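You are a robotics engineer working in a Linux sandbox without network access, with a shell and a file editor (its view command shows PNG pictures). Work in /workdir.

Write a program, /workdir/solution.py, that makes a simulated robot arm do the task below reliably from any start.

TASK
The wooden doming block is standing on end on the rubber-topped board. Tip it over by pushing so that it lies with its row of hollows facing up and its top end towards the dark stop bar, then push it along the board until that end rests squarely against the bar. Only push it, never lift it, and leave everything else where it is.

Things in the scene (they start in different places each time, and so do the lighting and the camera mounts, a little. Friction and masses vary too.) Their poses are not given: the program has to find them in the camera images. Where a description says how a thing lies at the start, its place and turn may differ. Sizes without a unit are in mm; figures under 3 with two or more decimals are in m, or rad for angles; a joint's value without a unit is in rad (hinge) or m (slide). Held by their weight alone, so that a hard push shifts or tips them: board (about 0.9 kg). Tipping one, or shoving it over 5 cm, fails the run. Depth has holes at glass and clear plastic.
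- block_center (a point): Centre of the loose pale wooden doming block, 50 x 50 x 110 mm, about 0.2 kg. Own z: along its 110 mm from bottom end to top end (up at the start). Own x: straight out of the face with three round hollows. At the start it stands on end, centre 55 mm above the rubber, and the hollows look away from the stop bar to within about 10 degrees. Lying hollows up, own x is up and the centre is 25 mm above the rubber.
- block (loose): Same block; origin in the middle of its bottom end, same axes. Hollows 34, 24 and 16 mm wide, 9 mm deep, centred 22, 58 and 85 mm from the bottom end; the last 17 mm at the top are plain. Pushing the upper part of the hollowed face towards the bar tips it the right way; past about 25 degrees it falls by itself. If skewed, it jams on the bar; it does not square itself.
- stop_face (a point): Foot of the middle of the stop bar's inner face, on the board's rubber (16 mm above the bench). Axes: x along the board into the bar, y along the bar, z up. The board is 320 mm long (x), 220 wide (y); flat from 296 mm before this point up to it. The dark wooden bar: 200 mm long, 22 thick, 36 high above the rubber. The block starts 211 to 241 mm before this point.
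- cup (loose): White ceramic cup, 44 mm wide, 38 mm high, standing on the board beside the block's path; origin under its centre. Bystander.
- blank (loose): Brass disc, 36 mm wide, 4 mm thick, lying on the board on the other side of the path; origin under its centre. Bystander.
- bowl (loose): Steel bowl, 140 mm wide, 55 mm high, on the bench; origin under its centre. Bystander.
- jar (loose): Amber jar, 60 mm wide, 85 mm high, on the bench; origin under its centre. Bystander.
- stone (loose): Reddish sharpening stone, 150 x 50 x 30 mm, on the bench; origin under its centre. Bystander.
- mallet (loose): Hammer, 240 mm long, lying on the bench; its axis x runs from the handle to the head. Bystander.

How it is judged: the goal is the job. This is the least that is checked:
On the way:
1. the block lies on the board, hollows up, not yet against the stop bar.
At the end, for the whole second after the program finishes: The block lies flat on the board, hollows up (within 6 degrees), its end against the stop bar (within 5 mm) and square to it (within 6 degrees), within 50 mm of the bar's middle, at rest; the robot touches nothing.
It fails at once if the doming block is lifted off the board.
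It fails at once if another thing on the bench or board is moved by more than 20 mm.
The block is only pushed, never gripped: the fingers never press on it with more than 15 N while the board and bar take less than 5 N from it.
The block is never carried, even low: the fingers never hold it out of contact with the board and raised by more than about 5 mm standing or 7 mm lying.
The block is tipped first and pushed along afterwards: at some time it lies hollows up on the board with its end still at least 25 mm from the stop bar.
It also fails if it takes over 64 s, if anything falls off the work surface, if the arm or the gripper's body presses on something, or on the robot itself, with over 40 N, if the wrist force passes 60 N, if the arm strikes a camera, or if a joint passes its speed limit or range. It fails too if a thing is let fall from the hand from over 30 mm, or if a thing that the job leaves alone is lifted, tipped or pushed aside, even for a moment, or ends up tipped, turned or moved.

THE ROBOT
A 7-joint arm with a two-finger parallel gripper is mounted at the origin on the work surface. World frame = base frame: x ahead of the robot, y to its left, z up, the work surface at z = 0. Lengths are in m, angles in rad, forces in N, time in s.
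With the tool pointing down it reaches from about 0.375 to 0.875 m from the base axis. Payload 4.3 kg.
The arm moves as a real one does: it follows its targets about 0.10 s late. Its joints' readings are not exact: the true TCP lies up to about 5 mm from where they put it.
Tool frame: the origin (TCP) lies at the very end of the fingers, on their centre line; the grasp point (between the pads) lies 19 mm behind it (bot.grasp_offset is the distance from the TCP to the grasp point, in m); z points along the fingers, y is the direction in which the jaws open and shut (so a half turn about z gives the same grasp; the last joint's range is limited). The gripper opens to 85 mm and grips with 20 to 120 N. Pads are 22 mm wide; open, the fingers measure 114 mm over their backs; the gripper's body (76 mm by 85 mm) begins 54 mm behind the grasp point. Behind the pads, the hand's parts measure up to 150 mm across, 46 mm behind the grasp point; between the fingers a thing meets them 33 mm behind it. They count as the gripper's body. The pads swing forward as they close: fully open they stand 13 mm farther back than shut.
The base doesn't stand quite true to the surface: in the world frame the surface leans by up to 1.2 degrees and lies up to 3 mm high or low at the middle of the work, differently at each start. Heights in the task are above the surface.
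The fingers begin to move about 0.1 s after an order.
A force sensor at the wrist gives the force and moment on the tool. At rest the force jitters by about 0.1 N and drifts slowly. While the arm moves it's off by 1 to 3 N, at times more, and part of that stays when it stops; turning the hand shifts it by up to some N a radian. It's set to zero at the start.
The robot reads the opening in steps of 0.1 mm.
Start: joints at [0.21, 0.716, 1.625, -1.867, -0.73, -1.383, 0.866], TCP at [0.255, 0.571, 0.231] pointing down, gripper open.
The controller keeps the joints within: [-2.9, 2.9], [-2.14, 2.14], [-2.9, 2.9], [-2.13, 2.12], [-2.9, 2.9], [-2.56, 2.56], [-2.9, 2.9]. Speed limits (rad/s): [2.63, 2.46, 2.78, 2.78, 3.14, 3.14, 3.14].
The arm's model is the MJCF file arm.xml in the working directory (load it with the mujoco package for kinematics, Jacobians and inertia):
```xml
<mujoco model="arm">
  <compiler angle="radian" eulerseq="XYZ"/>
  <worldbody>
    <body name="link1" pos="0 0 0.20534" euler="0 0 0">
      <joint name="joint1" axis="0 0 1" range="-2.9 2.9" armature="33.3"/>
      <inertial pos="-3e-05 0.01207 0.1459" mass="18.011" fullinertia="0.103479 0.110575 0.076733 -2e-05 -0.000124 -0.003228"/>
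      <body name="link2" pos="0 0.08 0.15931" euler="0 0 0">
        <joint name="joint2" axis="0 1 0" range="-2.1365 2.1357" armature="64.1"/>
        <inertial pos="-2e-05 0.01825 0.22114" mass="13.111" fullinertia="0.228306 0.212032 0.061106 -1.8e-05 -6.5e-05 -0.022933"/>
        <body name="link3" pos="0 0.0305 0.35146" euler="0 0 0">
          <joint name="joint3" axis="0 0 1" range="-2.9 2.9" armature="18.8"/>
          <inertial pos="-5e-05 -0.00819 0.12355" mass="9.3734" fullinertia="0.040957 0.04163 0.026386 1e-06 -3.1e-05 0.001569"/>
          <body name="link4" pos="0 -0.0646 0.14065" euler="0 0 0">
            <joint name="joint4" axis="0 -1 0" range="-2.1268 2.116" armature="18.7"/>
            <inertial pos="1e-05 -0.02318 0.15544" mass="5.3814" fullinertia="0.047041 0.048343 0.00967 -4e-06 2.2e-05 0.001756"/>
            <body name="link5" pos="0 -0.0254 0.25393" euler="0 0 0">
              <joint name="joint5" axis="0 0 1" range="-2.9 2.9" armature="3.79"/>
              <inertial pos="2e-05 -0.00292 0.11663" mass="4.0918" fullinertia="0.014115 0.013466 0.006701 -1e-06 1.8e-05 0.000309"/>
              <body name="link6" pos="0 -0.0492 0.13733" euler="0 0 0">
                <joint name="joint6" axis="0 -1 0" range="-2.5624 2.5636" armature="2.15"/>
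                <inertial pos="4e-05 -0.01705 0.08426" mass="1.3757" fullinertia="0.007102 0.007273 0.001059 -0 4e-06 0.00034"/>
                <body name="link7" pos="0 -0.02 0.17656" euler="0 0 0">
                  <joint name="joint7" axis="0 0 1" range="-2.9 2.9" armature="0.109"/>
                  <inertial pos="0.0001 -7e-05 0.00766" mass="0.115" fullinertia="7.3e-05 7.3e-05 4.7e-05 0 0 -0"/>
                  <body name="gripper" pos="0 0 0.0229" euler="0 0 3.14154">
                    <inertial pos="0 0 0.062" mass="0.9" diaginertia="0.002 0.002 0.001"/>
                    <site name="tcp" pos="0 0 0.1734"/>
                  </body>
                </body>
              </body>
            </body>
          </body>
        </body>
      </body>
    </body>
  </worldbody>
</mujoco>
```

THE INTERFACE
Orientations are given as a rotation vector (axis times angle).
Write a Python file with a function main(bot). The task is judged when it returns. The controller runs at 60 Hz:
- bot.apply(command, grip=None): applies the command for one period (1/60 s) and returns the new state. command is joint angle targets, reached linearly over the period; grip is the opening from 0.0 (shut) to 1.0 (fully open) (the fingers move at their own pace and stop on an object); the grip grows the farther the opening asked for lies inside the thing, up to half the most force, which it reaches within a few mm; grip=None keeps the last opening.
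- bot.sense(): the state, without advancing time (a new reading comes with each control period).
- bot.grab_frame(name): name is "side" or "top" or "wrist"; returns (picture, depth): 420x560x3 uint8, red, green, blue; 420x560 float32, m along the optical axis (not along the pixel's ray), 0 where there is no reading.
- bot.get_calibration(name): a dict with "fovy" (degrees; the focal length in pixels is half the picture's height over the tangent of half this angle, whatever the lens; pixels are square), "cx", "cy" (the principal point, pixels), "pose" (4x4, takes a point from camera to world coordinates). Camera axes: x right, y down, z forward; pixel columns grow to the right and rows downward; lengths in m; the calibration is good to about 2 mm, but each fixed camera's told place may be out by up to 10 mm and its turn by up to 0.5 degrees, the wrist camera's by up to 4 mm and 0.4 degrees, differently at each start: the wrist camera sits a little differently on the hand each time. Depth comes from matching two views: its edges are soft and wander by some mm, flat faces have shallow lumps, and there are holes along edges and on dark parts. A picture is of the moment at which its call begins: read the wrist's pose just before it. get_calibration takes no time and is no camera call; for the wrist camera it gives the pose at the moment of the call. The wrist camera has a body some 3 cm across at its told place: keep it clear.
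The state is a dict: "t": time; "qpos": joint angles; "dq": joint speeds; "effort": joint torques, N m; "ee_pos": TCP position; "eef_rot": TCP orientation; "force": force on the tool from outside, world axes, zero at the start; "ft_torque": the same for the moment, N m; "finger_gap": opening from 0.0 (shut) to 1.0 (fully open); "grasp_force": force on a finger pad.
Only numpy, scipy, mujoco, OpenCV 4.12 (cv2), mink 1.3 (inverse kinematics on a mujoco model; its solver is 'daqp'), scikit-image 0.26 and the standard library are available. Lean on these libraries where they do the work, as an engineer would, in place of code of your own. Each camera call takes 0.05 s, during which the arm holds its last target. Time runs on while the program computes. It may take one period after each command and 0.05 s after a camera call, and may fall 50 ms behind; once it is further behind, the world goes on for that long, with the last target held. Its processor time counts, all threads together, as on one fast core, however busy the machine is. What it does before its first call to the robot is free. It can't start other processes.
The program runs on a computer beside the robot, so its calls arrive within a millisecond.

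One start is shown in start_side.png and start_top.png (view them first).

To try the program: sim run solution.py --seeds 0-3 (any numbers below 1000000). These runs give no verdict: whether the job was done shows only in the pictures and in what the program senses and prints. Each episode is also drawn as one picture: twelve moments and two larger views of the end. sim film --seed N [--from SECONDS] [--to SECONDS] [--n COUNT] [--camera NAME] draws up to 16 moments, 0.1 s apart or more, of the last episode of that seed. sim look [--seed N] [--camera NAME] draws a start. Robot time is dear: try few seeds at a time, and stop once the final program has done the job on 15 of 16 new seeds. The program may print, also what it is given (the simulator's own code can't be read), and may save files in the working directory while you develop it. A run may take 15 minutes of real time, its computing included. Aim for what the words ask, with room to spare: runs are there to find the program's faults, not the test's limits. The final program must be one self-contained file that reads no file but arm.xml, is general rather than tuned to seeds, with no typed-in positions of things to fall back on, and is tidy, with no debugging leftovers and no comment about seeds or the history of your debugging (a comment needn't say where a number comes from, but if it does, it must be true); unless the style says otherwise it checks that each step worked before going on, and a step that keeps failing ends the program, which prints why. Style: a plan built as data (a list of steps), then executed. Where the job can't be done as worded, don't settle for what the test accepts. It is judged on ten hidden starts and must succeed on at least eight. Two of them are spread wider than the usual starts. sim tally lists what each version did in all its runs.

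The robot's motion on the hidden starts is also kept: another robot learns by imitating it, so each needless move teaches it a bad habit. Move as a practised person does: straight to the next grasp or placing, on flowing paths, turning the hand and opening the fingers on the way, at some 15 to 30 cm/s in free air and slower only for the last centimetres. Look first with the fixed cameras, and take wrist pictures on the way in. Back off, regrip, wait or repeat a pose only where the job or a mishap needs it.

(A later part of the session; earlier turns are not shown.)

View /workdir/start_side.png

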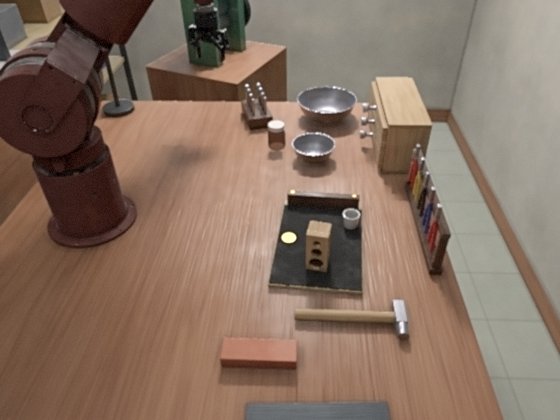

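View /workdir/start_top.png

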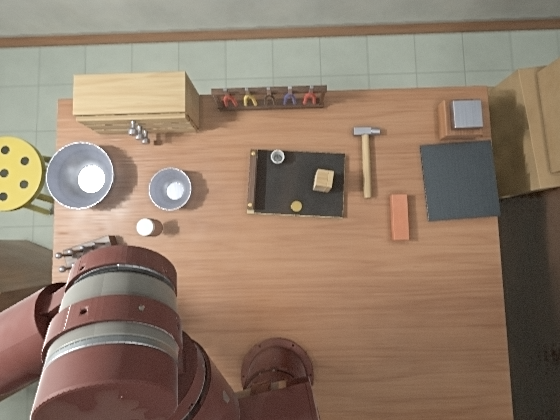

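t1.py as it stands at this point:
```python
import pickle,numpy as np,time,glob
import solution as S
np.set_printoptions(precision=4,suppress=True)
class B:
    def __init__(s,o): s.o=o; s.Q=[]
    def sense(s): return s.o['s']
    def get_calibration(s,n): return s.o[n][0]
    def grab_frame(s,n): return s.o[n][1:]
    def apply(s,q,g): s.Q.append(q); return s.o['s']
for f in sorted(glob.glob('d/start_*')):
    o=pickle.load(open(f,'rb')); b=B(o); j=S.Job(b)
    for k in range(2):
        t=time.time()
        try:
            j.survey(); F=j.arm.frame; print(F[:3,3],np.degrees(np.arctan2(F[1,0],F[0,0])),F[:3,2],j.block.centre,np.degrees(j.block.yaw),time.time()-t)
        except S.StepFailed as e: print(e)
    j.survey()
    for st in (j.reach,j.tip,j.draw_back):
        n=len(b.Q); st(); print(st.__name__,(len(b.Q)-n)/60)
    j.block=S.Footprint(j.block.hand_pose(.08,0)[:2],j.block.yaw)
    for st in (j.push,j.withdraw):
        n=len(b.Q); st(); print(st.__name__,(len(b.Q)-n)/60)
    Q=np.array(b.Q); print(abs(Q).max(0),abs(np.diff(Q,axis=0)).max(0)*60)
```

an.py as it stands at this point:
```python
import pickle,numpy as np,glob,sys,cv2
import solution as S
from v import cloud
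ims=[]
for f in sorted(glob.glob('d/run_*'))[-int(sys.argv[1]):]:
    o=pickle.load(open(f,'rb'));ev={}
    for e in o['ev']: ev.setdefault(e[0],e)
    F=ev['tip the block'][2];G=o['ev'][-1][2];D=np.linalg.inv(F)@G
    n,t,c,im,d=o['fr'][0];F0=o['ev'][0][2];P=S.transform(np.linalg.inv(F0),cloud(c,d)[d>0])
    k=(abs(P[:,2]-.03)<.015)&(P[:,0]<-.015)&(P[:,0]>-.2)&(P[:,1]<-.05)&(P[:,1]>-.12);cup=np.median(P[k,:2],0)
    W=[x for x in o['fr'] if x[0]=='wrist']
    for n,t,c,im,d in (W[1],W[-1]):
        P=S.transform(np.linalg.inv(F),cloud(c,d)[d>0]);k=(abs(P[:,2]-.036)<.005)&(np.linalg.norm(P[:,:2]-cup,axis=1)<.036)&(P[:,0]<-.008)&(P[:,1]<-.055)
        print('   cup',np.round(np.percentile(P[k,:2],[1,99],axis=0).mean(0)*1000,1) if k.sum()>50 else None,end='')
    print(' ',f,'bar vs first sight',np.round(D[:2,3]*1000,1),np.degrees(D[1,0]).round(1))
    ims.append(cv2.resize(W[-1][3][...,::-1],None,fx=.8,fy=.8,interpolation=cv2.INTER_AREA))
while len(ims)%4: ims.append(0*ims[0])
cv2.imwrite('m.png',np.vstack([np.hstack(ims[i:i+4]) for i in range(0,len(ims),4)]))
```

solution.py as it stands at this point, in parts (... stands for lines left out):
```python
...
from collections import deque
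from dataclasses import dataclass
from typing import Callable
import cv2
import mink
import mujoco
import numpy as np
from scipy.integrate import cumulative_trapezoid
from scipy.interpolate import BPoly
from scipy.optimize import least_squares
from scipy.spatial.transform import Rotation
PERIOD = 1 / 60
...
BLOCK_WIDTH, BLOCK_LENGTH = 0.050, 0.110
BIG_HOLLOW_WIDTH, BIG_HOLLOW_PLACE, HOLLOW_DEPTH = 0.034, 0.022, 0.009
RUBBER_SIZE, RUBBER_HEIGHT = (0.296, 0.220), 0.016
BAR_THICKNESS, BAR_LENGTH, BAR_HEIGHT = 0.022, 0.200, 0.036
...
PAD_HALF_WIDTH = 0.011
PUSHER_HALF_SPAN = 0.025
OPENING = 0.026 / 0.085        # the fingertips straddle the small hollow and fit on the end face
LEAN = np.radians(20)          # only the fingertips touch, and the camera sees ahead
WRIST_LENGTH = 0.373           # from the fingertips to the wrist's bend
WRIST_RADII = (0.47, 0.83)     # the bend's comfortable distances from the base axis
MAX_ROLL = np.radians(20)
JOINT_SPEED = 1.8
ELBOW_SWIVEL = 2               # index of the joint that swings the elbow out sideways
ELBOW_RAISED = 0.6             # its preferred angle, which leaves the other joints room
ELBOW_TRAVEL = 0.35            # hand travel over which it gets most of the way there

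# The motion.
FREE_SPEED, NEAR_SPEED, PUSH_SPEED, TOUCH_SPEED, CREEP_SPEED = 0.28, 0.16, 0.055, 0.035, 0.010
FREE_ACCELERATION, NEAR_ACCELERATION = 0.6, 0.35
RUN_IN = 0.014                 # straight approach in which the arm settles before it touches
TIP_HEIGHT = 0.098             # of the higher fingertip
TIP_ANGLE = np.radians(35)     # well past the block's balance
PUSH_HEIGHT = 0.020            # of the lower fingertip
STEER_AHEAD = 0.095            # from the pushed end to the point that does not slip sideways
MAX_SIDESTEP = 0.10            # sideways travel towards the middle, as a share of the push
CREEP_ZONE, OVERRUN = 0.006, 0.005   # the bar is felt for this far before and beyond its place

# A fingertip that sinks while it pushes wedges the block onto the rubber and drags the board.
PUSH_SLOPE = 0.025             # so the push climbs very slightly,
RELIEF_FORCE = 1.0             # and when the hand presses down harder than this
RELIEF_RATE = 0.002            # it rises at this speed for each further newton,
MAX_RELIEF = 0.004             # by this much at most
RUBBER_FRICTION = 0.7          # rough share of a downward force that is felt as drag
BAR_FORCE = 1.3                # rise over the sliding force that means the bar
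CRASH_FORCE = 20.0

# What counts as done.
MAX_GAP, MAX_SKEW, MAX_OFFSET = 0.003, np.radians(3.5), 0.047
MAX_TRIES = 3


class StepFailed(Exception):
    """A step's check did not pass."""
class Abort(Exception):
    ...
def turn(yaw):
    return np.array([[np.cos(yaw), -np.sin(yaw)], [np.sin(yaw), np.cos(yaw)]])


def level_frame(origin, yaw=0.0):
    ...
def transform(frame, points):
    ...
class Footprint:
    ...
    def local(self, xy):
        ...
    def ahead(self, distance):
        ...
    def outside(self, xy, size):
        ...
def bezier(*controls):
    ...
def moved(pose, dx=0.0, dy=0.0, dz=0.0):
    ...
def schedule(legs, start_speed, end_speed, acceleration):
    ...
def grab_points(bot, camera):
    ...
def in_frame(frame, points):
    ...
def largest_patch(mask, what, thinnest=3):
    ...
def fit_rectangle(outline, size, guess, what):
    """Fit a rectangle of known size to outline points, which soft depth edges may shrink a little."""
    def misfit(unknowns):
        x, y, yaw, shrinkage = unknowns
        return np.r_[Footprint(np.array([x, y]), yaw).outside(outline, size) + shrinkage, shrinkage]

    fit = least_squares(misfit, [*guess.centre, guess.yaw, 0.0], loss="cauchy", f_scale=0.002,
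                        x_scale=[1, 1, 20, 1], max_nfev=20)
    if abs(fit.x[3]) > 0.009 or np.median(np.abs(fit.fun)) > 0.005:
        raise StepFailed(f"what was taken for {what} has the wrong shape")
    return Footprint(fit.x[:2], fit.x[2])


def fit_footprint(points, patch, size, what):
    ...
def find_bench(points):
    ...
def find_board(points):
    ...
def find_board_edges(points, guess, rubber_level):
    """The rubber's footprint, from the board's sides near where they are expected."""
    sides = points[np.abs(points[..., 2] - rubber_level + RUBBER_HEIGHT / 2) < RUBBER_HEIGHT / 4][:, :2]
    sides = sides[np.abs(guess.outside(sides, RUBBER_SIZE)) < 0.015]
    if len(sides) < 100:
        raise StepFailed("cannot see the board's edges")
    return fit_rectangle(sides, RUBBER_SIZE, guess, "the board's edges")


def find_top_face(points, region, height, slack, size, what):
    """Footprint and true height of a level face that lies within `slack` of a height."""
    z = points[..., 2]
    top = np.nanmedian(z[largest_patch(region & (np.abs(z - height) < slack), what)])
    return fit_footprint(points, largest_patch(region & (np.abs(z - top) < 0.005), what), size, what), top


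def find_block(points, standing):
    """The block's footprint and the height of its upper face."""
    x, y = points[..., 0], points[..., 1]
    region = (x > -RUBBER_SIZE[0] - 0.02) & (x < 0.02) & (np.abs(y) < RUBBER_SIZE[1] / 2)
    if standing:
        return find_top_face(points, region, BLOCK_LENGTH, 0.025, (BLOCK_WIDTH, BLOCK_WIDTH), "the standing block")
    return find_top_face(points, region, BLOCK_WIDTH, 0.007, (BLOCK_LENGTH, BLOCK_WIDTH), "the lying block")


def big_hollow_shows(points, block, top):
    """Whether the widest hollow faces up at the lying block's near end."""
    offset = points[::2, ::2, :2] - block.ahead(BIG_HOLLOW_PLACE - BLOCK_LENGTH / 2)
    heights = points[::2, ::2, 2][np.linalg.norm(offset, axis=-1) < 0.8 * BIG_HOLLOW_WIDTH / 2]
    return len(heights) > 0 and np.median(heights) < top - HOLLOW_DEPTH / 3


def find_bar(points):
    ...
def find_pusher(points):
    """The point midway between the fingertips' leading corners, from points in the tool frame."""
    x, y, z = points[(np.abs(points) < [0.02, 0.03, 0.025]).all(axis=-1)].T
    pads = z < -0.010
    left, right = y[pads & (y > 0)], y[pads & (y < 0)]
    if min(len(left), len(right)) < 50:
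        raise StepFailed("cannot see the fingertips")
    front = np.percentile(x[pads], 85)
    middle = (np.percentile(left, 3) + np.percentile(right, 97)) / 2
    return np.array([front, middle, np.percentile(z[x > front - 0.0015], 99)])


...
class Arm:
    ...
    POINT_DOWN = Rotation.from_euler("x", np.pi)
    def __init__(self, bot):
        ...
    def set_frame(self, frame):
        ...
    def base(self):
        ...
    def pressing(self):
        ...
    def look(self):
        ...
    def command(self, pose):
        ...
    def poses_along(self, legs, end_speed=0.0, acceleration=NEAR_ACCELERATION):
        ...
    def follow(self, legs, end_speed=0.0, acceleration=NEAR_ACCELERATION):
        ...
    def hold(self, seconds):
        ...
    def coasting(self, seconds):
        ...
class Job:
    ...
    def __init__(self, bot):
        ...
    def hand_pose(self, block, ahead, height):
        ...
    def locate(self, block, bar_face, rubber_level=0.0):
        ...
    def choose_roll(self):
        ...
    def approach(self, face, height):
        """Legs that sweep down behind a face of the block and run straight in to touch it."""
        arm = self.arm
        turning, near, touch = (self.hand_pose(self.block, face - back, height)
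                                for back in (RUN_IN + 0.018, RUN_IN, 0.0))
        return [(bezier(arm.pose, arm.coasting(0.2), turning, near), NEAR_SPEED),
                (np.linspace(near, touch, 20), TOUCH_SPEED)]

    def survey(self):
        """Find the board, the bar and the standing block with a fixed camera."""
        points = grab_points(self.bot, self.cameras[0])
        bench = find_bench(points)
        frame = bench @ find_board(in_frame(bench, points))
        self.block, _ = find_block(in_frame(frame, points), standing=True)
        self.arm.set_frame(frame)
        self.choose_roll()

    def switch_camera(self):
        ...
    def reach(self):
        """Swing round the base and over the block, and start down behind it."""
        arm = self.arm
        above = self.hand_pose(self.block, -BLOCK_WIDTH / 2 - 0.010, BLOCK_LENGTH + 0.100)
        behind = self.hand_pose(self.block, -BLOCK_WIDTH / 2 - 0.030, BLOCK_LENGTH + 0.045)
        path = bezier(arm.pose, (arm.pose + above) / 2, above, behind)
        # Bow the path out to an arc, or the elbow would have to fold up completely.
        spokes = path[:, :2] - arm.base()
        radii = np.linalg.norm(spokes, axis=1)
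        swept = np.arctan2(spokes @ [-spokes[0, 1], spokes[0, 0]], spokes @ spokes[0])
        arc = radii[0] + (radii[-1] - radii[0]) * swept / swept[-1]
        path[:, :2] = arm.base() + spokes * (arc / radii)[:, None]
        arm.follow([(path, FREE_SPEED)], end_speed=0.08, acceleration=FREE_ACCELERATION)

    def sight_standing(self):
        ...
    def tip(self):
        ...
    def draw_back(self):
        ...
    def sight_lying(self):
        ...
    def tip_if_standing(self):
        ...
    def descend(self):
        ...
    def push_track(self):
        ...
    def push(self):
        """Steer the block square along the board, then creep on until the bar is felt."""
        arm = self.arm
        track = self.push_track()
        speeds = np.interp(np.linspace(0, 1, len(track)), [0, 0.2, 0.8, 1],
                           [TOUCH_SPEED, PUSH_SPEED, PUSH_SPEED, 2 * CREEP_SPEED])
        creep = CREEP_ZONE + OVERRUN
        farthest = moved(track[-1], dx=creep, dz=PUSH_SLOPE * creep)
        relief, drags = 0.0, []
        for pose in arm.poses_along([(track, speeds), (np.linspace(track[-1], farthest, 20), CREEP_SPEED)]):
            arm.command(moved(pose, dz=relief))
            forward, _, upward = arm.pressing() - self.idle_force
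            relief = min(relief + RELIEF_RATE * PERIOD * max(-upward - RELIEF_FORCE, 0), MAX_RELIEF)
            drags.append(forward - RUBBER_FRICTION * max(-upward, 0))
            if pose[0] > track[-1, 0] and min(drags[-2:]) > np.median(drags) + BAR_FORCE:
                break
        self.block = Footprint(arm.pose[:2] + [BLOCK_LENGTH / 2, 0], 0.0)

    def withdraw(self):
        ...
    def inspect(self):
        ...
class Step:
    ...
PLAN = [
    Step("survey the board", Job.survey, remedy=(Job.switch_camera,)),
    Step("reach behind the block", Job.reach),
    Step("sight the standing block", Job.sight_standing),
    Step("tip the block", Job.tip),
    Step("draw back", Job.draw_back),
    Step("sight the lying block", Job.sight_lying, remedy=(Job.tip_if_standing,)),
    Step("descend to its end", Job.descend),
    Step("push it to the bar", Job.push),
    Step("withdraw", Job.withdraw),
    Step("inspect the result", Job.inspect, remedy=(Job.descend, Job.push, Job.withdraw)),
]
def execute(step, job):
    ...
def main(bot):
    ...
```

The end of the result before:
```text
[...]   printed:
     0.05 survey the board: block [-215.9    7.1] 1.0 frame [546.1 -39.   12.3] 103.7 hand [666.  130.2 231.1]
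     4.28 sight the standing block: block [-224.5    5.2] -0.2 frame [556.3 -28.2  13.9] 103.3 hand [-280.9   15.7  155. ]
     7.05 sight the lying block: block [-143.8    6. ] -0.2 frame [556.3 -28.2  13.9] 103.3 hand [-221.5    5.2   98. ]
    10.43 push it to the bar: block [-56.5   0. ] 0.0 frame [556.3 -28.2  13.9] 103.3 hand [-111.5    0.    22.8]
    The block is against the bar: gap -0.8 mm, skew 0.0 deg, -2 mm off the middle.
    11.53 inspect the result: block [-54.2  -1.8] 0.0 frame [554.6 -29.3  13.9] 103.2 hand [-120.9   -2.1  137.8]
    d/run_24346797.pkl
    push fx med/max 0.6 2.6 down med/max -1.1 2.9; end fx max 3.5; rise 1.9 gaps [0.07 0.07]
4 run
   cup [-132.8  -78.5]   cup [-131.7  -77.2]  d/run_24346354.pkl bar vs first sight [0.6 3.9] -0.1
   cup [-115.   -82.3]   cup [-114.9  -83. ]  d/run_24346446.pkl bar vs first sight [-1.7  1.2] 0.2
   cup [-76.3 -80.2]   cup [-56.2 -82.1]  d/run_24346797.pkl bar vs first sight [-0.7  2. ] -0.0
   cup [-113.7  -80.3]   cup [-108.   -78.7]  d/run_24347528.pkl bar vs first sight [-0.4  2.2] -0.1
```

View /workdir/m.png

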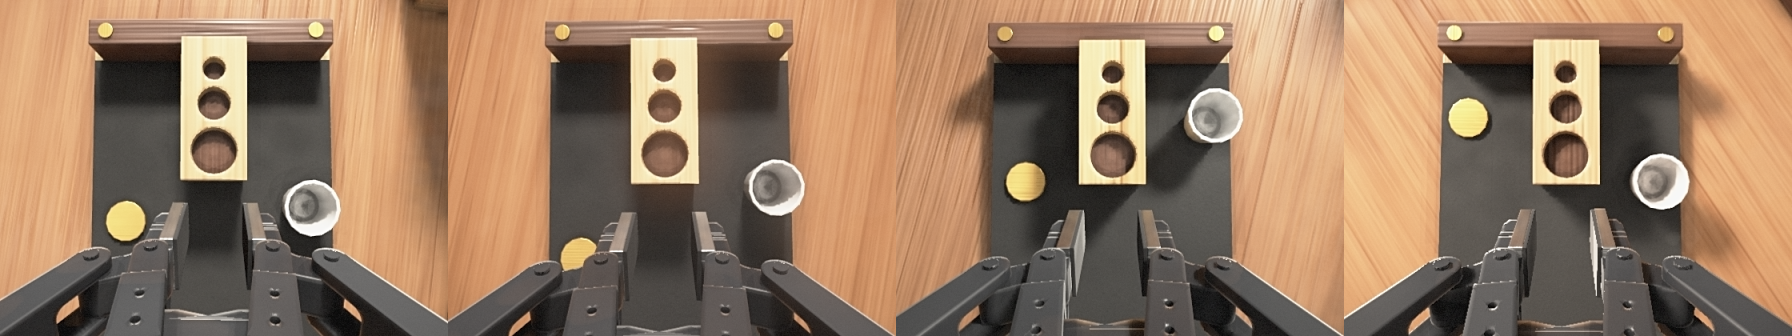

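```bash
cd /workdir; cat > t5.py <<'E'
import pickle,numpy as np,glob,cv2
import solution as S
np.set_printoptions(precision=1,suppress=True,linewidth=170)
ims=[]
for f in sorted(glob.glob('d/run_*'))[4:]:
    o=pickle.load(open(f,'rb'));n,t,c,im,d=o['fr'][0]
    class B:
        def get_calibration(s,n): return c
        def grab_frame(s,n): return im,d
    tc,ty=o['ev'][2][3]; F=o['ev'][2][2]
    P=S.grab_points(B(),'top');be=S.find_bench(P);fr=be@S.find_board(S.in_frame(be,P));Q=S.in_frame(fr,P)
    x,y,z=np.moveaxis(Q,-1,0);reg=(x>-.316)&(x<.02)&(abs(y)<.11);out=[]
    top=np.nanmedian(z[S.largest_patch(reg&(abs(z-.11)<.025),'')])
    for th in (.005,.012,.025):
        b=S.fit_footprint(Q,S.largest_patch(reg&(abs(z-top)<th),''),(.05,.05),'');out.append(np.r_[(b.centre-tc)*1000,np.degrees(b.yaw-ty)])
    rub=S.fit_footprint(Q,S.largest_patch(abs(z)<.008,'',7),S.RUBBER_SIZE,'')
    print(f[-8:],round(top*1000,1),*out,'rubber x',round((rub.centre[0]+.148)*1000,1),'yaw',np.degrees(np.arctan2(*(np.linalg.inv(F)@fr)[[1,0],0])).round(1),'tilt',np.degrees((np.linalg.inv(F)@fr)[2,:2]))
    v,u=np.argwhere(reg&(abs(z-top)<.01)).mean(0).astype(int)
    h=cv2.applyColorMap(np.clip(np.nan_to_num((z-.07)/.06)*255,0,255).astype('u1'),cv2.COLORMAP_TURBO);h[d==0]=0
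    ims.append(cv2.resize(np.vstack([im[v-20:v+20,u-20:u+20,::-1],h[v-20:v+20,u-20:u+20]]),None,fx=6,fy=6,interpolation=cv2.INTER_NEAREST))
cv2.imwrite('m2.png',np.hstack(ims[:8]))
E
python t5.py; python show.py d/run_24346354.pkl 7.4 10.1
```

View /workdir/m2.png

```text
6354.pkl 107.2 [ 2.3 -0.9 -3.3] [ 1.4  0.1 -5.1] [ 1.9 -3.1 -3.8] rubber x 1.6 yaw 1.5 tilt [0. 0.]
6446.pkl 107.7 [5.3 0.9 6.5] [5.2 1.3 3. ] [5.2 1.5 3.3] rubber x -0.1 yaw 0.7 tilt [-0.  0.]
6797.pkl 108.7 [8.7 1.9 1.2] [8.1 1.8 3.2] [7.8 1.5 3.8] rubber x -2.5 yaw 0.5 tilt [-0. -0.]
7528.pkl 107.8 [ 1.7  2.  13.8] [2.4 1.4 7.2] [2.7 1.5 4.6] rubber x 2.5 yaw 1.4 tilt [0. 0.]
7.43 [-222.3   12.5   10.7] [-225.5   12.7   10.4] [ 0.18 -0.68  0.03]
7.47 [-221.1   12.4   10.7] [-224.7   12.4   10.6] [ 0.31 -0.72 -0.45]
7.50 [-220.    12.3   10.7] [-223.9   12.2   10.8] [ 0.08 -0.33 -0.39]
7.53 [-218.8   12.2   10.7] [-223.    12.1   10.9] [-0.24  0.02 -0.43]
7.57 [-217.6   12.1   10.7] [-222.    12.    10.9] [ 0.01 -0.17 -0.12]
7.60 [-216.4   11.9   10.7] [-220.9   11.9   10.9] [ 0.01 -0.05 -0.4 ]
7.63 [-215.1   11.8   10.8] [-219.6   11.9   10.9] [ 0.76 -0.09 -0.56]
7.67 [-213.8   11.6   10.8] [-218.2   11.9   10.8] [ 1.99 -0.22 -1.38]
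7.70 [-212.5   11.4   10.9] [-216.9   11.8   10.8] [ 2.95 -0.7  -1.98]
7.73 [-211.1   11.2   11. ] [-215.6   11.7   10.8] [ 2.86 -1.08 -3.07]
7.77 [-209.6   11.    11.2] [-214.2   11.6   10.8] [ 2.78 -0.75 -2.88]
7.80 [-208.1   10.8   11.3] [-212.8   11.5   10.8] [ 2.02 -0.28 -1.91]
7.83 [-206.5   10.5   11.4] [-211.3   11.3   10.9] [ 1.11 -0.63 -0.35]
7.87 [-204.9   10.2   11.4] [-209.7   11.1   11. ] [ 0.61 -1.02  0.4 ]
7.90 [-203.2    9.9   11.5] [-208.    10.9   11.1] [ 0.61 -0.63  1.05]
7.93 [-201.5    9.6   11.5] [-206.2   10.6   11.3] [ 0.53 -0.22  0.54]
7.97 [-199.7    9.2   11.6] [-204.5   10.3   11.4] [ 0.74 -0.81  1.1 ]
8.00 [-197.9    8.9   11.6] [-202.7   10.    11.5] [ 0.63 -0.52  0.88]
8.03 [-196.1    8.5   11.7] [-200.9    9.6   11.6] [ 0.54 -0.31  0.27]
8.07 [-194.3    8.1   11.7] [-199.1    9.2   11.6] [ 0.37 -0.48  0.53]
8.10 [-192.5    7.7   11.8] [-197.2    8.8   11.7] [ 0.44 -0.72  0.4 ]
8.13 [-190.8    7.2   11.8] [-195.3    8.5   11.7] [ 0.08 -0.12 -0.01]
8.17 [-189.     6.8   11.8] [-193.4    8.3   11.6] [-0.15 -0.54  0.31]
8.20 [-187.2    6.4   11.9] [-191.5    8.1   11.6] [ 0.37 -0.59  0.35]
8.23 [-185.4    5.9   11.9] [-189.6    7.8   11.6] [ 1.41 -0.47  0.09]
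8.27 [-183.6    5.5   12. ] [-187.7    7.6   11.5] [ 1.41 -0.47  0.1 ]
8.30 [-181.9    5.1   12. ] [-185.9    7.4   11.5] [ 1.38 -0.7  -0.78]
8.33 [-180.1    4.6   12.1] [-184.     7.2   11.4] [ 1.97 -0.32 -1.81]
8.37 [-178.3    4.2   12.2] [-182.2    7.    11.4] [ 2.57 -0.56 -2.58]
8.40 [-176.5    3.7   12.4] [-180.3    6.8   11.4] [ 2.88 -0.04 -3.66]
8.43 [-174.8    3.3   12.6] [-178.5    6.5   11.4] [ 2.44 -0.86 -3.8 ]
8.47 [-173.     2.8   12.8] [-176.8    5.9   11.5] [ 1.33 -1.29 -0.84]
8.50 [-171.2    2.4   12.8] [-175.1    5.    11.7] [ 0.87 -1.35  0.33]
8.53 [-169.4    2.    12.9] [-173.4    4.    12.1] [ 1.02 -1.2   0.11]
8.57 [-167.6    1.6   12.9] [-171.7    2.9   12.5] [ 0.   -0.67 -0.48]
8.60 [-165.8    1.2   13. ] [-170.1    2.1   13. ] [ 0.03 -0.42 -0.3 ]
8.63 [-164.     0.8   13. ] [-168.5    1.4   13.4] [ 1.52 -1.16  0.38]
8.67 [-162.3    0.4   13. ] [-166.9    0.7   13.8] [ 0.98 -1.29 -0.05]
8.70 [-160.5    0.    13.1] [-1.653e+02  1.000e-01  1.410e+01] [ 0.78 -0.29 -0.31]
8.73 [-158.7   -0.3   13.1] [-163.6   -0.4   14.4] [ 0.96 -0.45 -0.28]
8.77 [-156.9   -0.7   13.2] [-162.    -0.9   14.5] [ 0.89 -0.7   0.57]
8.80 [-155.1   -1.    13.2] [-160.2   -1.3   14.5] [ 1.01 -0.6   0.84]
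8.83 [-153.3   -1.3   13.3] [-158.5   -1.5   14.5] [ 1.45 -0.81  0.46]
8.87 [-151.4   -1.6   13.3] [-156.6   -1.7   14.4] [ 2.65 -0.54 -1.3 ]
8.90 [-149.6   -1.9   13.4] [-154.8   -1.8   14.2] [ 4.58 -0.89 -4.38]
8.93 [-147.8   -2.1   13.8] [-153.    -2.    14.1] [ 4.04 -0.65 -5.12]
8.97 [-146.    -2.3   14.1] [-151.3   -2.2   14. ] [ 5.05 -0.33 -6.2 ]
9.00 [-144.3   -2.5   14.5] [-149.5   -2.3   14. ] [ 4.72 -0.13 -5.53]
9.03 [-142.7   -2.7   14.9] [-147.7   -2.5   14. ] [ 4.18 -0.07 -4.56]
9.07 [-141.2   -2.8   15.1] [-145.9   -2.6   14. ] [ 4.05 -0.38 -4.21]
9.10 [-139.8   -2.9   15.4] [-144.    -2.6   14. ] [ 3.83 -0.52 -4.58]
9.13 [-138.5   -3.    15.7] [-142.2   -2.7   14. ] [ 3.48 -0.09 -3.96]
9.17 [-137.2   -3.1   15.9] [-140.4   -2.8   14.1] [ 2.61 -0.43 -2.64]
9.20 [-136.1   -3.2   16. ] [-138.8   -2.9   14.1] [ 2.31 -0.01 -1.63]
9.23 [-135.    -3.2   16. ] [-137.4   -2.9   14.1] [ 1.68 -0.04 -0.8 ]
9.27 [-134.    -3.3   16.1] [-136.1   -3.1   14.3] [ 1.05 -0.37  0.65]
9.30 [-133.    -3.3   16.1] [-135.    -3.2   14.5] [ 0.75 -0.41  0.79]
9.33 [-132.1   -3.3   16.1] [-134.    -3.4   14.9] [ 0.31 -0.41  0.81]
9.37 [-131.2   -3.3   16.1] [-133.3   -3.6   15.3] [ 0.25 -1.03  0.41]
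9.40 [-130.4   -3.3   16.2] [-132.6   -3.9   15.7] [ 0.61 -0.81  0.69]
9.43 [-129.7   -3.3   16.2] [-132.    -4.1   16.2] [-0.02 -0.69  0.09]
9.47 [-129.    -3.3   16.2] [-131.5   -4.2   16.6] [ 1.04 -0.59  0.07]
9.50 [-128.5   -3.3   16.2] [-130.9   -4.4   16.9] [ 0.71 -0.69  0.  ]
9.53 [-128.1   -3.3   16.2] [-130.2   -4.5   17. ] [ 0.3  -0.9   0.31]
9.57 [-127.7   -3.3   16.2] [-129.6   -4.5   17. ] [ 0.75 -0.68  0.78]
9.60 [-127.4   -3.3   16.2] [-128.9   -4.3   17. ] [ 0.72 -0.53  0.01]
9.63 [-127.1   -3.3   16.2] [-128.4   -4.1   16.8] [ 1.9   0.33 -2.09]
9.67 [-126.7   -3.3   16.4] [-128.    -3.8   16.7] [ 3.19  0.5  -4.19]
9.70 [-126.4   -3.3   16.6] [-127.7   -3.6   16.7] [ 3.69  0.32 -4.76]
9.73 [-126.1   -3.3   16.9] [-127.4   -3.5   16.6] [ 4.27  0.56 -5.28]
9.77 [-125.7   -3.3   17. ] [-127.3   -3.5   16.7] [ 3.84  0.16 -4.12]
9.80 [-125.4   -3.3   17. ] [-127.    -3.4   16.8] [ 2.27 -0.29 -1.51]
9.83 [-125.1   -3.3   17. ] [-126.6   -3.4   16.9] [ 1.13 -0.56 -0.31]
9.87 [-124.7   -3.3   17. ] [-126.1   -3.3   17. ] [ 0.5  -0.48  0.07]
9.90 [-124.4   -3.3   17. ] [-125.6   -3.3   17.1] [ 0.27 -0.17  0.41]
9.93 [-124.1   -3.3   17.1] [-125.1   -3.3   17.1] [0.2  0.12 0.37]
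9.97 [-123.7   -3.3   17.1] [-124.7   -3.3   17.1] [ 0.54 -0.11  0.3 ]
10.00 [-123.4   -3.3   17.1] [-124.4   -3.3   17.1] [4.55 0.89 0.21]
10.03 [-124.1   -3.3   17.1] [-124.    -3.3   17. ] [3.24 0.56 0.21]
10.07 [-125.4   -3.3   17.2] [-123.7   -3.3   17. ] [3.43 0.49 0.3 ]
```

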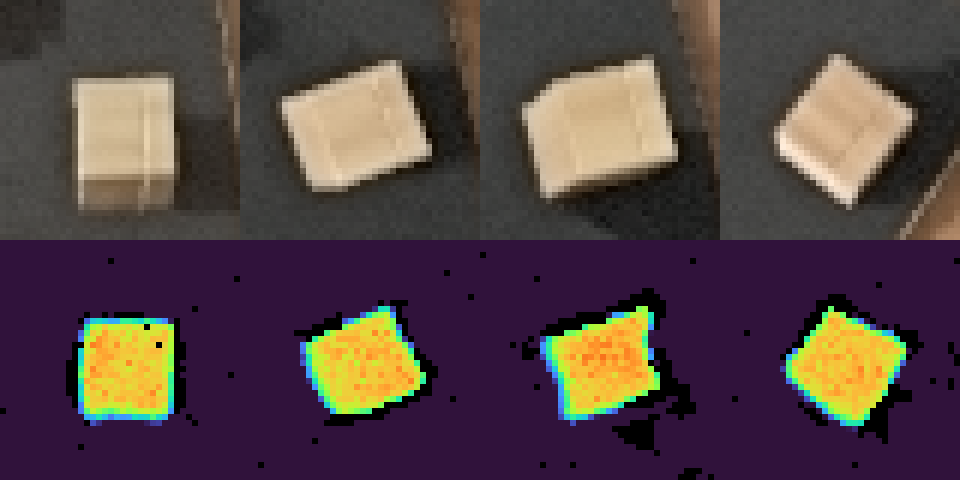

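```bash
cd /workdir; python - <<'E'
s=open('solution.py').read()
def rep(a,b):
    global s
    assert s.count(a)==1,a
    s=s.replace(a,b)
a=s.index("def find_block("); b=s.index("def big_hollow_shows")
s=s[:a]+'''def over_board(points):
    x, y = points[..., 0], points[..., 1]
    return (x > -RUBBER_SIZE[0] - 0.02) & (x < 0.02) & (np.abs(y) < RUBBER_SIZE[1] / 2)


def spot_block(points):
    """Roughly where the block stands; from afar its outline is too ragged to tell its yaw."""
    top = largest_patch(over_board(points) & (np.abs(points[..., 2] - BLOCK_LENGTH) < 0.012), "the block")
    near, far = np.nanpercentile(points[top][:, :2], [5, 95], axis=0)
    if np.abs(far - near - BLOCK_WIDTH).max() > BLOCK_WIDTH / 2:
        raise StepFailed("what was taken for the block has the wrong size")
    return Footprint((near + far) / 2, 0.0)


def find_block(points, standing):
    """The block's footprint and the height of its upper face."""
    region = over_board(points)
    if standing:
        return find_top_face(points, region, BLOCK_LENGTH, 0.025, (BLOCK_WIDTH, BLOCK_WIDTH), "the standing block")
    return find_top_face(points, region, BLOCK_WIDTH, 0.007, (BLOCK_LENGTH, BLOCK_WIDTH), "the lying block")


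'''+s[b:]
rep("self.block, _ = find_block(in_frame(frame, points), standing=True)","self.block = spot_block(in_frame(frame, points))")
rep("RUBBER_SIZE)) < 0.015]","RUBBER_SIZE)) < 0.022]")
rep("max_nfev=20","max_nfev=30")
a=s.index("# A fingertip that sinks"); b=s.index("# What counts as done")
s=s[:a]+'''# A fingertip that sinks while it pushes wedges the block onto the rubber and may drag the
# board. So the fingertips slide a little up the face, and rise more if they press down.
RUN_IN_CLIMB = 0.0015          # over the run-in, and once more just after touching
PUSH_SLOPE = 0.02
RELIEF_FORCE = 1.0             # downward force beyond which the hand rises
RELIEF_RATE = 0.002            # its speed for each further newton
MAX_RELIEF = 0.006

# The forces.
RUBBER_FRICTION = 0.7          # rough share of a downward force that is felt as drag
SLIDING_FORCES = (0.8, 1.6)    # believable drag of the free block
BAR_FORCE = 1.3                # rise over that drag which means the bar
CRASH_FORCE = 20.0

'''+s[b:]
rep('''        turning, near, touch = (self.hand_pose(self.block, face - back, height)
                                for back in (RUN_IN + 0.018, RUN_IN, 0.0))
''','''        turning, near, touch = (self.hand_pose(self.block, face - back, height - RUN_IN_CLIMB * back / RUN_IN)
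                                for back in (RUN_IN + 0.018, RUN_IN, 0.0))
''')
rep('''        return np.array([
            self.hand_pose(Footprint(np.array([x0 + x, y]), yaw), -STEER_AHEAD, self.push_height + PUSH_SLOPE * x)
            for x, y, yaw in zip(along, sideways, yaws)])
''','''        heights = self.push_height + RUN_IN_CLIMB * np.tanh(along / RUN_IN) + PUSH_SLOPE * along
        return np.array([self.hand_pose(Footprint(np.array([x, y]), yaw), -STEER_AHEAD, z)
                         for x, y, z, yaw in zip(x0 + along, sideways, heights, yaws)])
''')
rep('''            if pose[0] > track[-1, 0] and min(drags[-2:]) > np.median(drags) + BAR_FORCE:
''','''            sliding = np.clip(np.median(drags), *SLIDING_FORCES)
            if pose[0] > track[-1, 0] and min(drags[-2:]) > sliding + BAR_FORCE:
''')
rep("PUSH_HEIGHT = 0.020","PUSH_HEIGHT = 0.022")
open('solution.py','w').write(s)
E
python t1.py 2>&1 | head -2; python t2.py | cut -c1-120 | awk '/FAIL/ || NR%6==0'
cat > fault.txt <<'E'

_pt=Job.push_track; _n=[0]
def pt(self):
    tr=_pt(self); _n[0]+=1
    if _n[0]==1:
        e=np.linspace(0,1,len(tr))**2*np.radians(8)
        tr[:,3]+=e; tr[:,1]-=.095*e
    return tr
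Job.push_track=pt
_tip=Job.tip
def tip1(self):
    global TIP_ANGLE
    k=TIP_ANGLE; TIP_ANGLE=np.radians(2); _tip(self); TIP_ANGLE=k
    self.arm.follow([(np.linspace(self.arm.pose,moved(self.arm.pose,dx=-.03),30),.1)])
PLAN[3].action=tip1; PLAN[4].action=lambda j:None
E
cat solution.py fault.txt wrap.txt > devf.py; sim run devf.py --seeds 103
```

```text
[0.5563 0.0463 0.0208] 95.84127459649103 [-0.0194  0.0001  0.9998] [-0.233  -0.0015] 0.0 0.02815532684326172
[0.5563 0.0463 0.0208] 95.84127459649103 [-0.0194  0.0001  0.9998] [-0.233  -0.0015] 0.0 0.014399290084838867
0.44 0 130 roll   0 [0.76 0.74 1.62 2.05 0.73 1.38 2.2 ] v 1.33 sink 0.0 rise 3.2 minz 14.9 push err [0.75 0.21 0.26] ti
0.5 -0.16 130 roll   0 [0.81 0.91 1.62 1.88 0.73 1.52 2.36] v 1.20 sink 0.1 rise 3.2 minz 14.0 push err [1.04 0.48 0.29]
0.5 0.16 130 roll   0 [0.52 0.78 1.62 1.92 0.73 1.38 1.92] v 1.36 sink 0.0 rise 3.2 minz 14.9 push err [1.32 2.03 0.29] 
0.58 0 130 roll   0 [0.59 0.93 1.62 1.87 0.73 1.48 2.11] v 1.21 sink 0.1 rise 3.1 minz 14.0 push err [0.76 0.21 0.32] ti
0.68 -0.16 130 roll -20 [0.74 1.16 1.62 1.87 0.73 1.65 2.61] v 1.11 sink 0.1 rise 3.4 minz 21.1 push err [1.12 2.63 0.43
0.68 0.16 130 roll  -6 [0.36 1.01 1.62 1.87 0.73 1.43 1.98] v 1.14 sink 0.1 rise 3.1 minz 16.2 push err [1.58 2.05 0.36]
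seed 103: ran (18.3 s)
  peaks (forces smoothed over 0.04 s; joint_speed as a share of its limit): {'wrist_N': 6.49, 'joint_speed': 0.35}
  printed:
     0.05 survey the board: block [-210.1  -12.1] 0.0 frame [531.6  41.9   8.9] 114.7 hand [603.8  18.6 220.6]
     3.90 sight the standing block: block [-214.1  -12.9] 2.3 frame [537.2  27.5  17. ] 113.8 hand [-251.9  -19.4  150.5]
     5.75 sight the lying block: block [-214.1  -12.9] 2.3 frame [537.2  27.5  17. ] 113.8 hand [-265.6  -13.8   99.7]
    Could not sight the lying block: too little of the lying block is in view.
     8.60 sight the lying block: block [-135.5   -8.4] 2.8 frame [537.2  27.5  17. ] 113.8 hand [-211.5  -13.1   98. ]
     9.80 descend to its end: block [-135.5   -8.4] 2.8 frame [537.2  27.5  17. ] 113.8 hand [-190.5  -11.    22. ]
    11.92 push it to the bar: block [-55.7 -13.3] 0.0 frame [537.2  27.5  17. ] 113.8 hand [-110.7  -13.3   25.6]
    13.02 inspect the result: block [-56.7  -5.5] 8.2 frame [537.  28.  17.] 113.8 hand [-121.3  -13.2  140.6]
    Could not inspect the result: gap 2.2 mm, skew 8.2 deg, 2 mm off the middle.
    The block is against the bar: gap -1.0 mm, skew 0.7 deg, -3 mm off the middle.
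    17.00 inspect the result: block [-54.   -4.1] 0.7 frame [534.3  32.2  17. ] 113.8 hand [-118.    -0.6  138.4]
    d/run_24437120.pkl
    push fx med/max 0.6 2.7 down med/max -0.8 3.3; end fx max 6.6; rise 2.7 gaps [0.07 0.07 0.07 0.07 0.07]
seed 103 drawn, picture: /workdir/pics/film_12_103.png
1 run
```

View /workdir/pics/film_12_103.png

```bash
cd /workdir; sed -i 's/-BLOCK_WIDTH \/ 2 - 0.030, BLOCK_LENGTH + 0.045/-BLOCK_WIDTH \/ 2 - 0.033, BLOCK_LENGTH + 0.045/' solution.py; cat solution.py wrap.txt > dev.py; sim run dev.py --seeds 200-205 | grep -v "descend to\|drawn\|printed\|survey\|inspect\|push it"; python an.py 6
```

View /workdir/m.png

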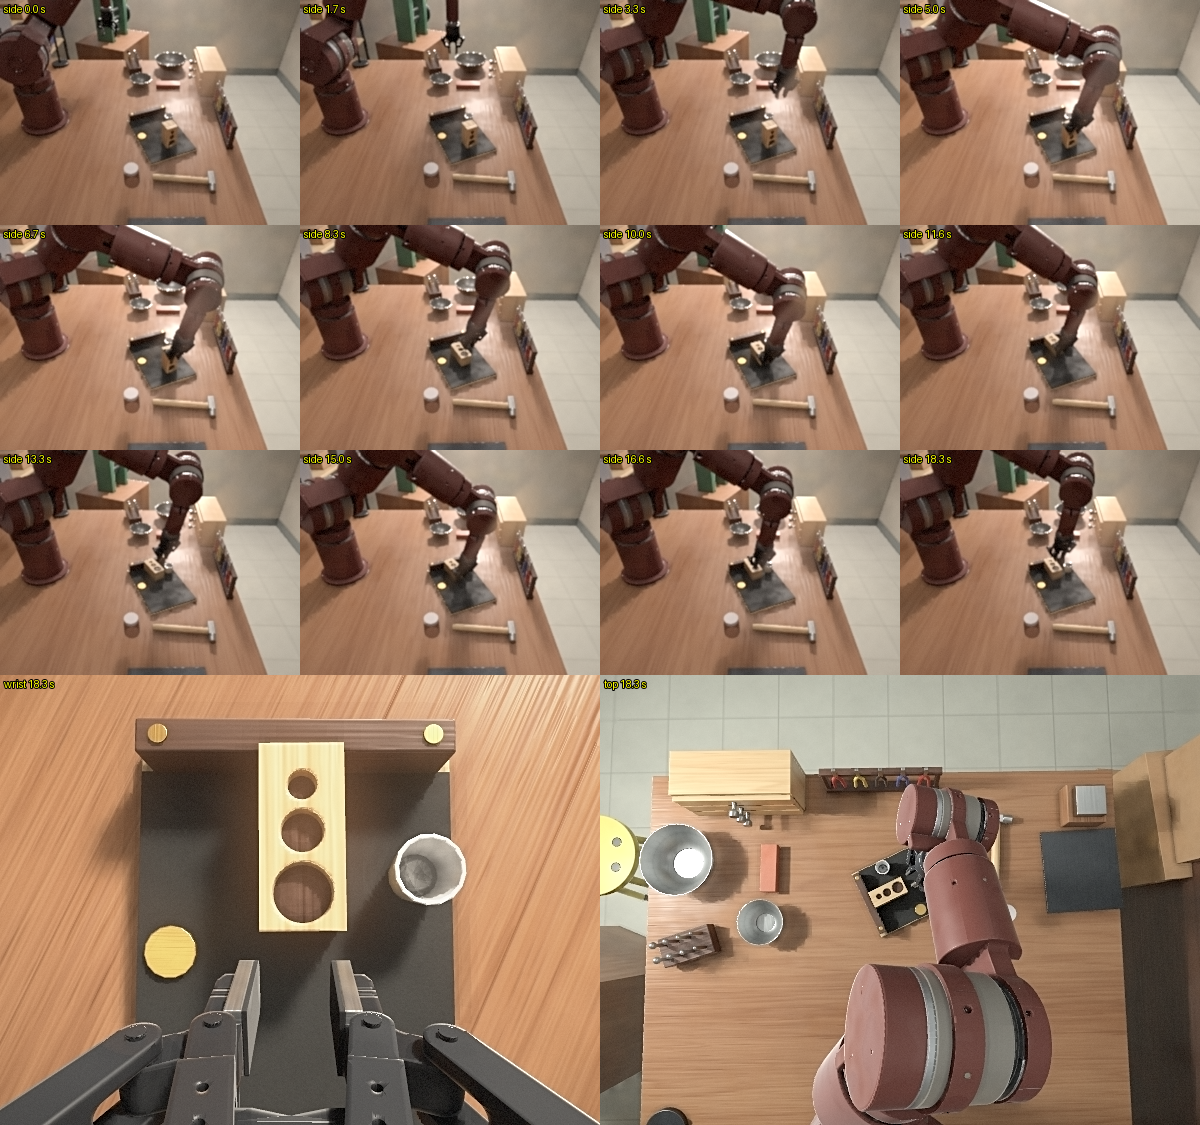

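```text
seed 200: ran (12.45 s)
  peaks (forces smoothed over 0.04 s; joint_speed as a share of its limit): {'wrist_N': 3.94, 'joint_speed': 0.26}
     3.73 sight the standing block: block [-226.     1.6] -2.0 frame [712.8  84.5  21.5] 67.3 hand [-290.6    9.   159.2]
     6.55 sight the lying block: block [-146.8   -0.9] -2.0 frame [712.8  84.5  21.5] 67.3 hand [-223.     1.5   98. ]
    The block is against the bar: gap -0.8 mm, skew 0.4 deg, -1 mm off the middle.
    d/run_24468636.pkl
    push fx med/max 0.9 2.5 down med/max -1.0 0.0; end fx max 4.6; rise 3.7 gaps [0.07 0.07]
seed 201: ran (11.88 s)
  peaks (forces smoothed over 0.04 s; joint_speed as a share of its limit): {'wrist_N': 2.83, 'joint_speed': 0.34}
     3.27 sight the standing block: block [-220.7    1.1] 1.0 frame [571.4 211.3  17.8] 95.2 hand [-274.7    1.6  149.1]
     6.02 sight the lying block: block [-140.1    2.9] 0.5 frame [571.4 211.3  17.8] 95.2 hand [-217.7    1.1   98. ]
    The block is against the bar: gap -1.0 mm, skew 0.0 deg, -2 mm off the middle.
    d/run_24467387.pkl
    push fx med/max 0.4 1.2 down med/max -0.3 0.5; end fx max 3.2; rise 2.9 gaps [0.07 0.07]
seed 202: ran (12.4 s)
  peaks (forces smoothed over 0.04 s; joint_speed as a share of its limit): {'wrist_N': 4.1, 'joint_speed': 0.35}
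     3.47 sight the standing block: block [-233.9   -2. ] 5.5 frame [546.9 177.7  15.6] 102.1 hand [-295.7   -3.3  163.8]
     6.32 sight the lying block: block [-156.1    6.5] 5.7 frame [546.9 177.7  15.6] 102.1 hand [-230.9   -1.7   98. ]
    The block is against the bar: gap -0.4 mm, skew 0.2 deg, 5 mm off the middle.
    d/run_24467335.pkl
    push fx med/max 1.1 3.5 down med/max -1.4 0.5; end fx max 5.1; rise 3.0 gaps [0.07 0.07]
seed 203: ran (13.07 s)
  peaks (forces smoothed over 0.04 s; joint_speed as a share of its limit): {'wrist_N': 13.16, 'joint_speed': 0.28}
     3.77 sight the standing block: block [-231.6   11.7] -1.5 frame [618.5  44.5  18.1] 70.7 hand [-278.2   21.   156.3]
     6.57 sight the lying block: block [-154.2   10.7] -1.3 frame [618.5  44.5  18.1] 70.7 hand [-228.6   11.6   98. ]
    The block is against the bar: gap -0.7 mm, skew 0.6 deg, 0 mm off the middle.
    d/run_24468934.pkl
    push fx med/max 1.2 12.0 down med/max -1.4 14.1; end fx max 5.3; rise 5.4 gaps [0.07 0.07]
seed 204: ran (12.38 s)
  peaks (forces smoothed over 0.04 s; joint_speed as a share of its limit): {'wrist_N': 3.8, 'joint_speed': 0.28}
     3.28 sight the standing block: block [-242.2  -10.2] -4.0 frame [654.4 214.7  20.8] 70.5 hand [-304.2  -15.7  155. ]
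     6.08 sight the lying block: block [-164.9  -14.9] -3.9 frame [654.4 214.7  20.8] 70.5 hand [-239.2  -10.4   98. ]
    The block is against the bar: gap -0.3 mm, skew 0.3 deg, -13 mm off the middle.
    d/run_24479906.pkl
    push fx med/max 1.0 1.7 down med/max -0.7 0.2; end fx max 4.8; rise 4.8 gaps [0.07 0.07]
seed 205: ran (13.08 s)
  peaks (forces smoothed over 0.04 s; joint_speed as a share of its limit): {'wrist_N': 5.64, 'joint_speed': 0.26}
     4.13 sight the standing block: block [-229.3  -11.2] -7.5 frame [694.   -5.2  22.7] 67.6 hand [-284.6   -5.4  159. ]
     6.93 sight the lying block: block [-151.5  -20.4] -7.1 frame [694.   -5.2  22.7] 67.6 hand [-226.3  -11.6   98. ]
    The block is against the bar: gap -1.2 mm, skew -0.2 deg, -24 mm off the middle.
    d/run_24481315.pkl
    push fx med/max 0.9 4.7 down med/max -0.4 5.1; end fx max 4.8; rise 4.7 gaps [0.07 0.07]
6 run
   cup [-118.6  -77.7]   cup [-117.5  -77.2]  d/run_24467335.pkl bar vs first sight [-1.   1.5] -0.1
   cup [-73.5 -77.2]   cup [-54.3 -76.2]  d/run_24467387.pkl bar vs first sight [0.9 2.4] -0.1
   cup [-131.9  -81.7]   cup [-131.3  -80. ]  d/run_24468636.pkl bar vs first sight [-0.8  1.5] 0.1
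   cup [-88.2 -77.3]   cup [-66.8 -77.1]  d/run_24468934.pkl bar vs first sight [4.  1.7] -0.2
   cup None   cup [-48.6 -78.7]  d/run_24479906.pkl bar vs first sight [-0.4  1. ] -0.0
   cup [-106.6  -79.6]   cup [-100.2  -78.7]  d/run_24481315.pkl bar vs first sight [0.5 2.6] 0.2
```

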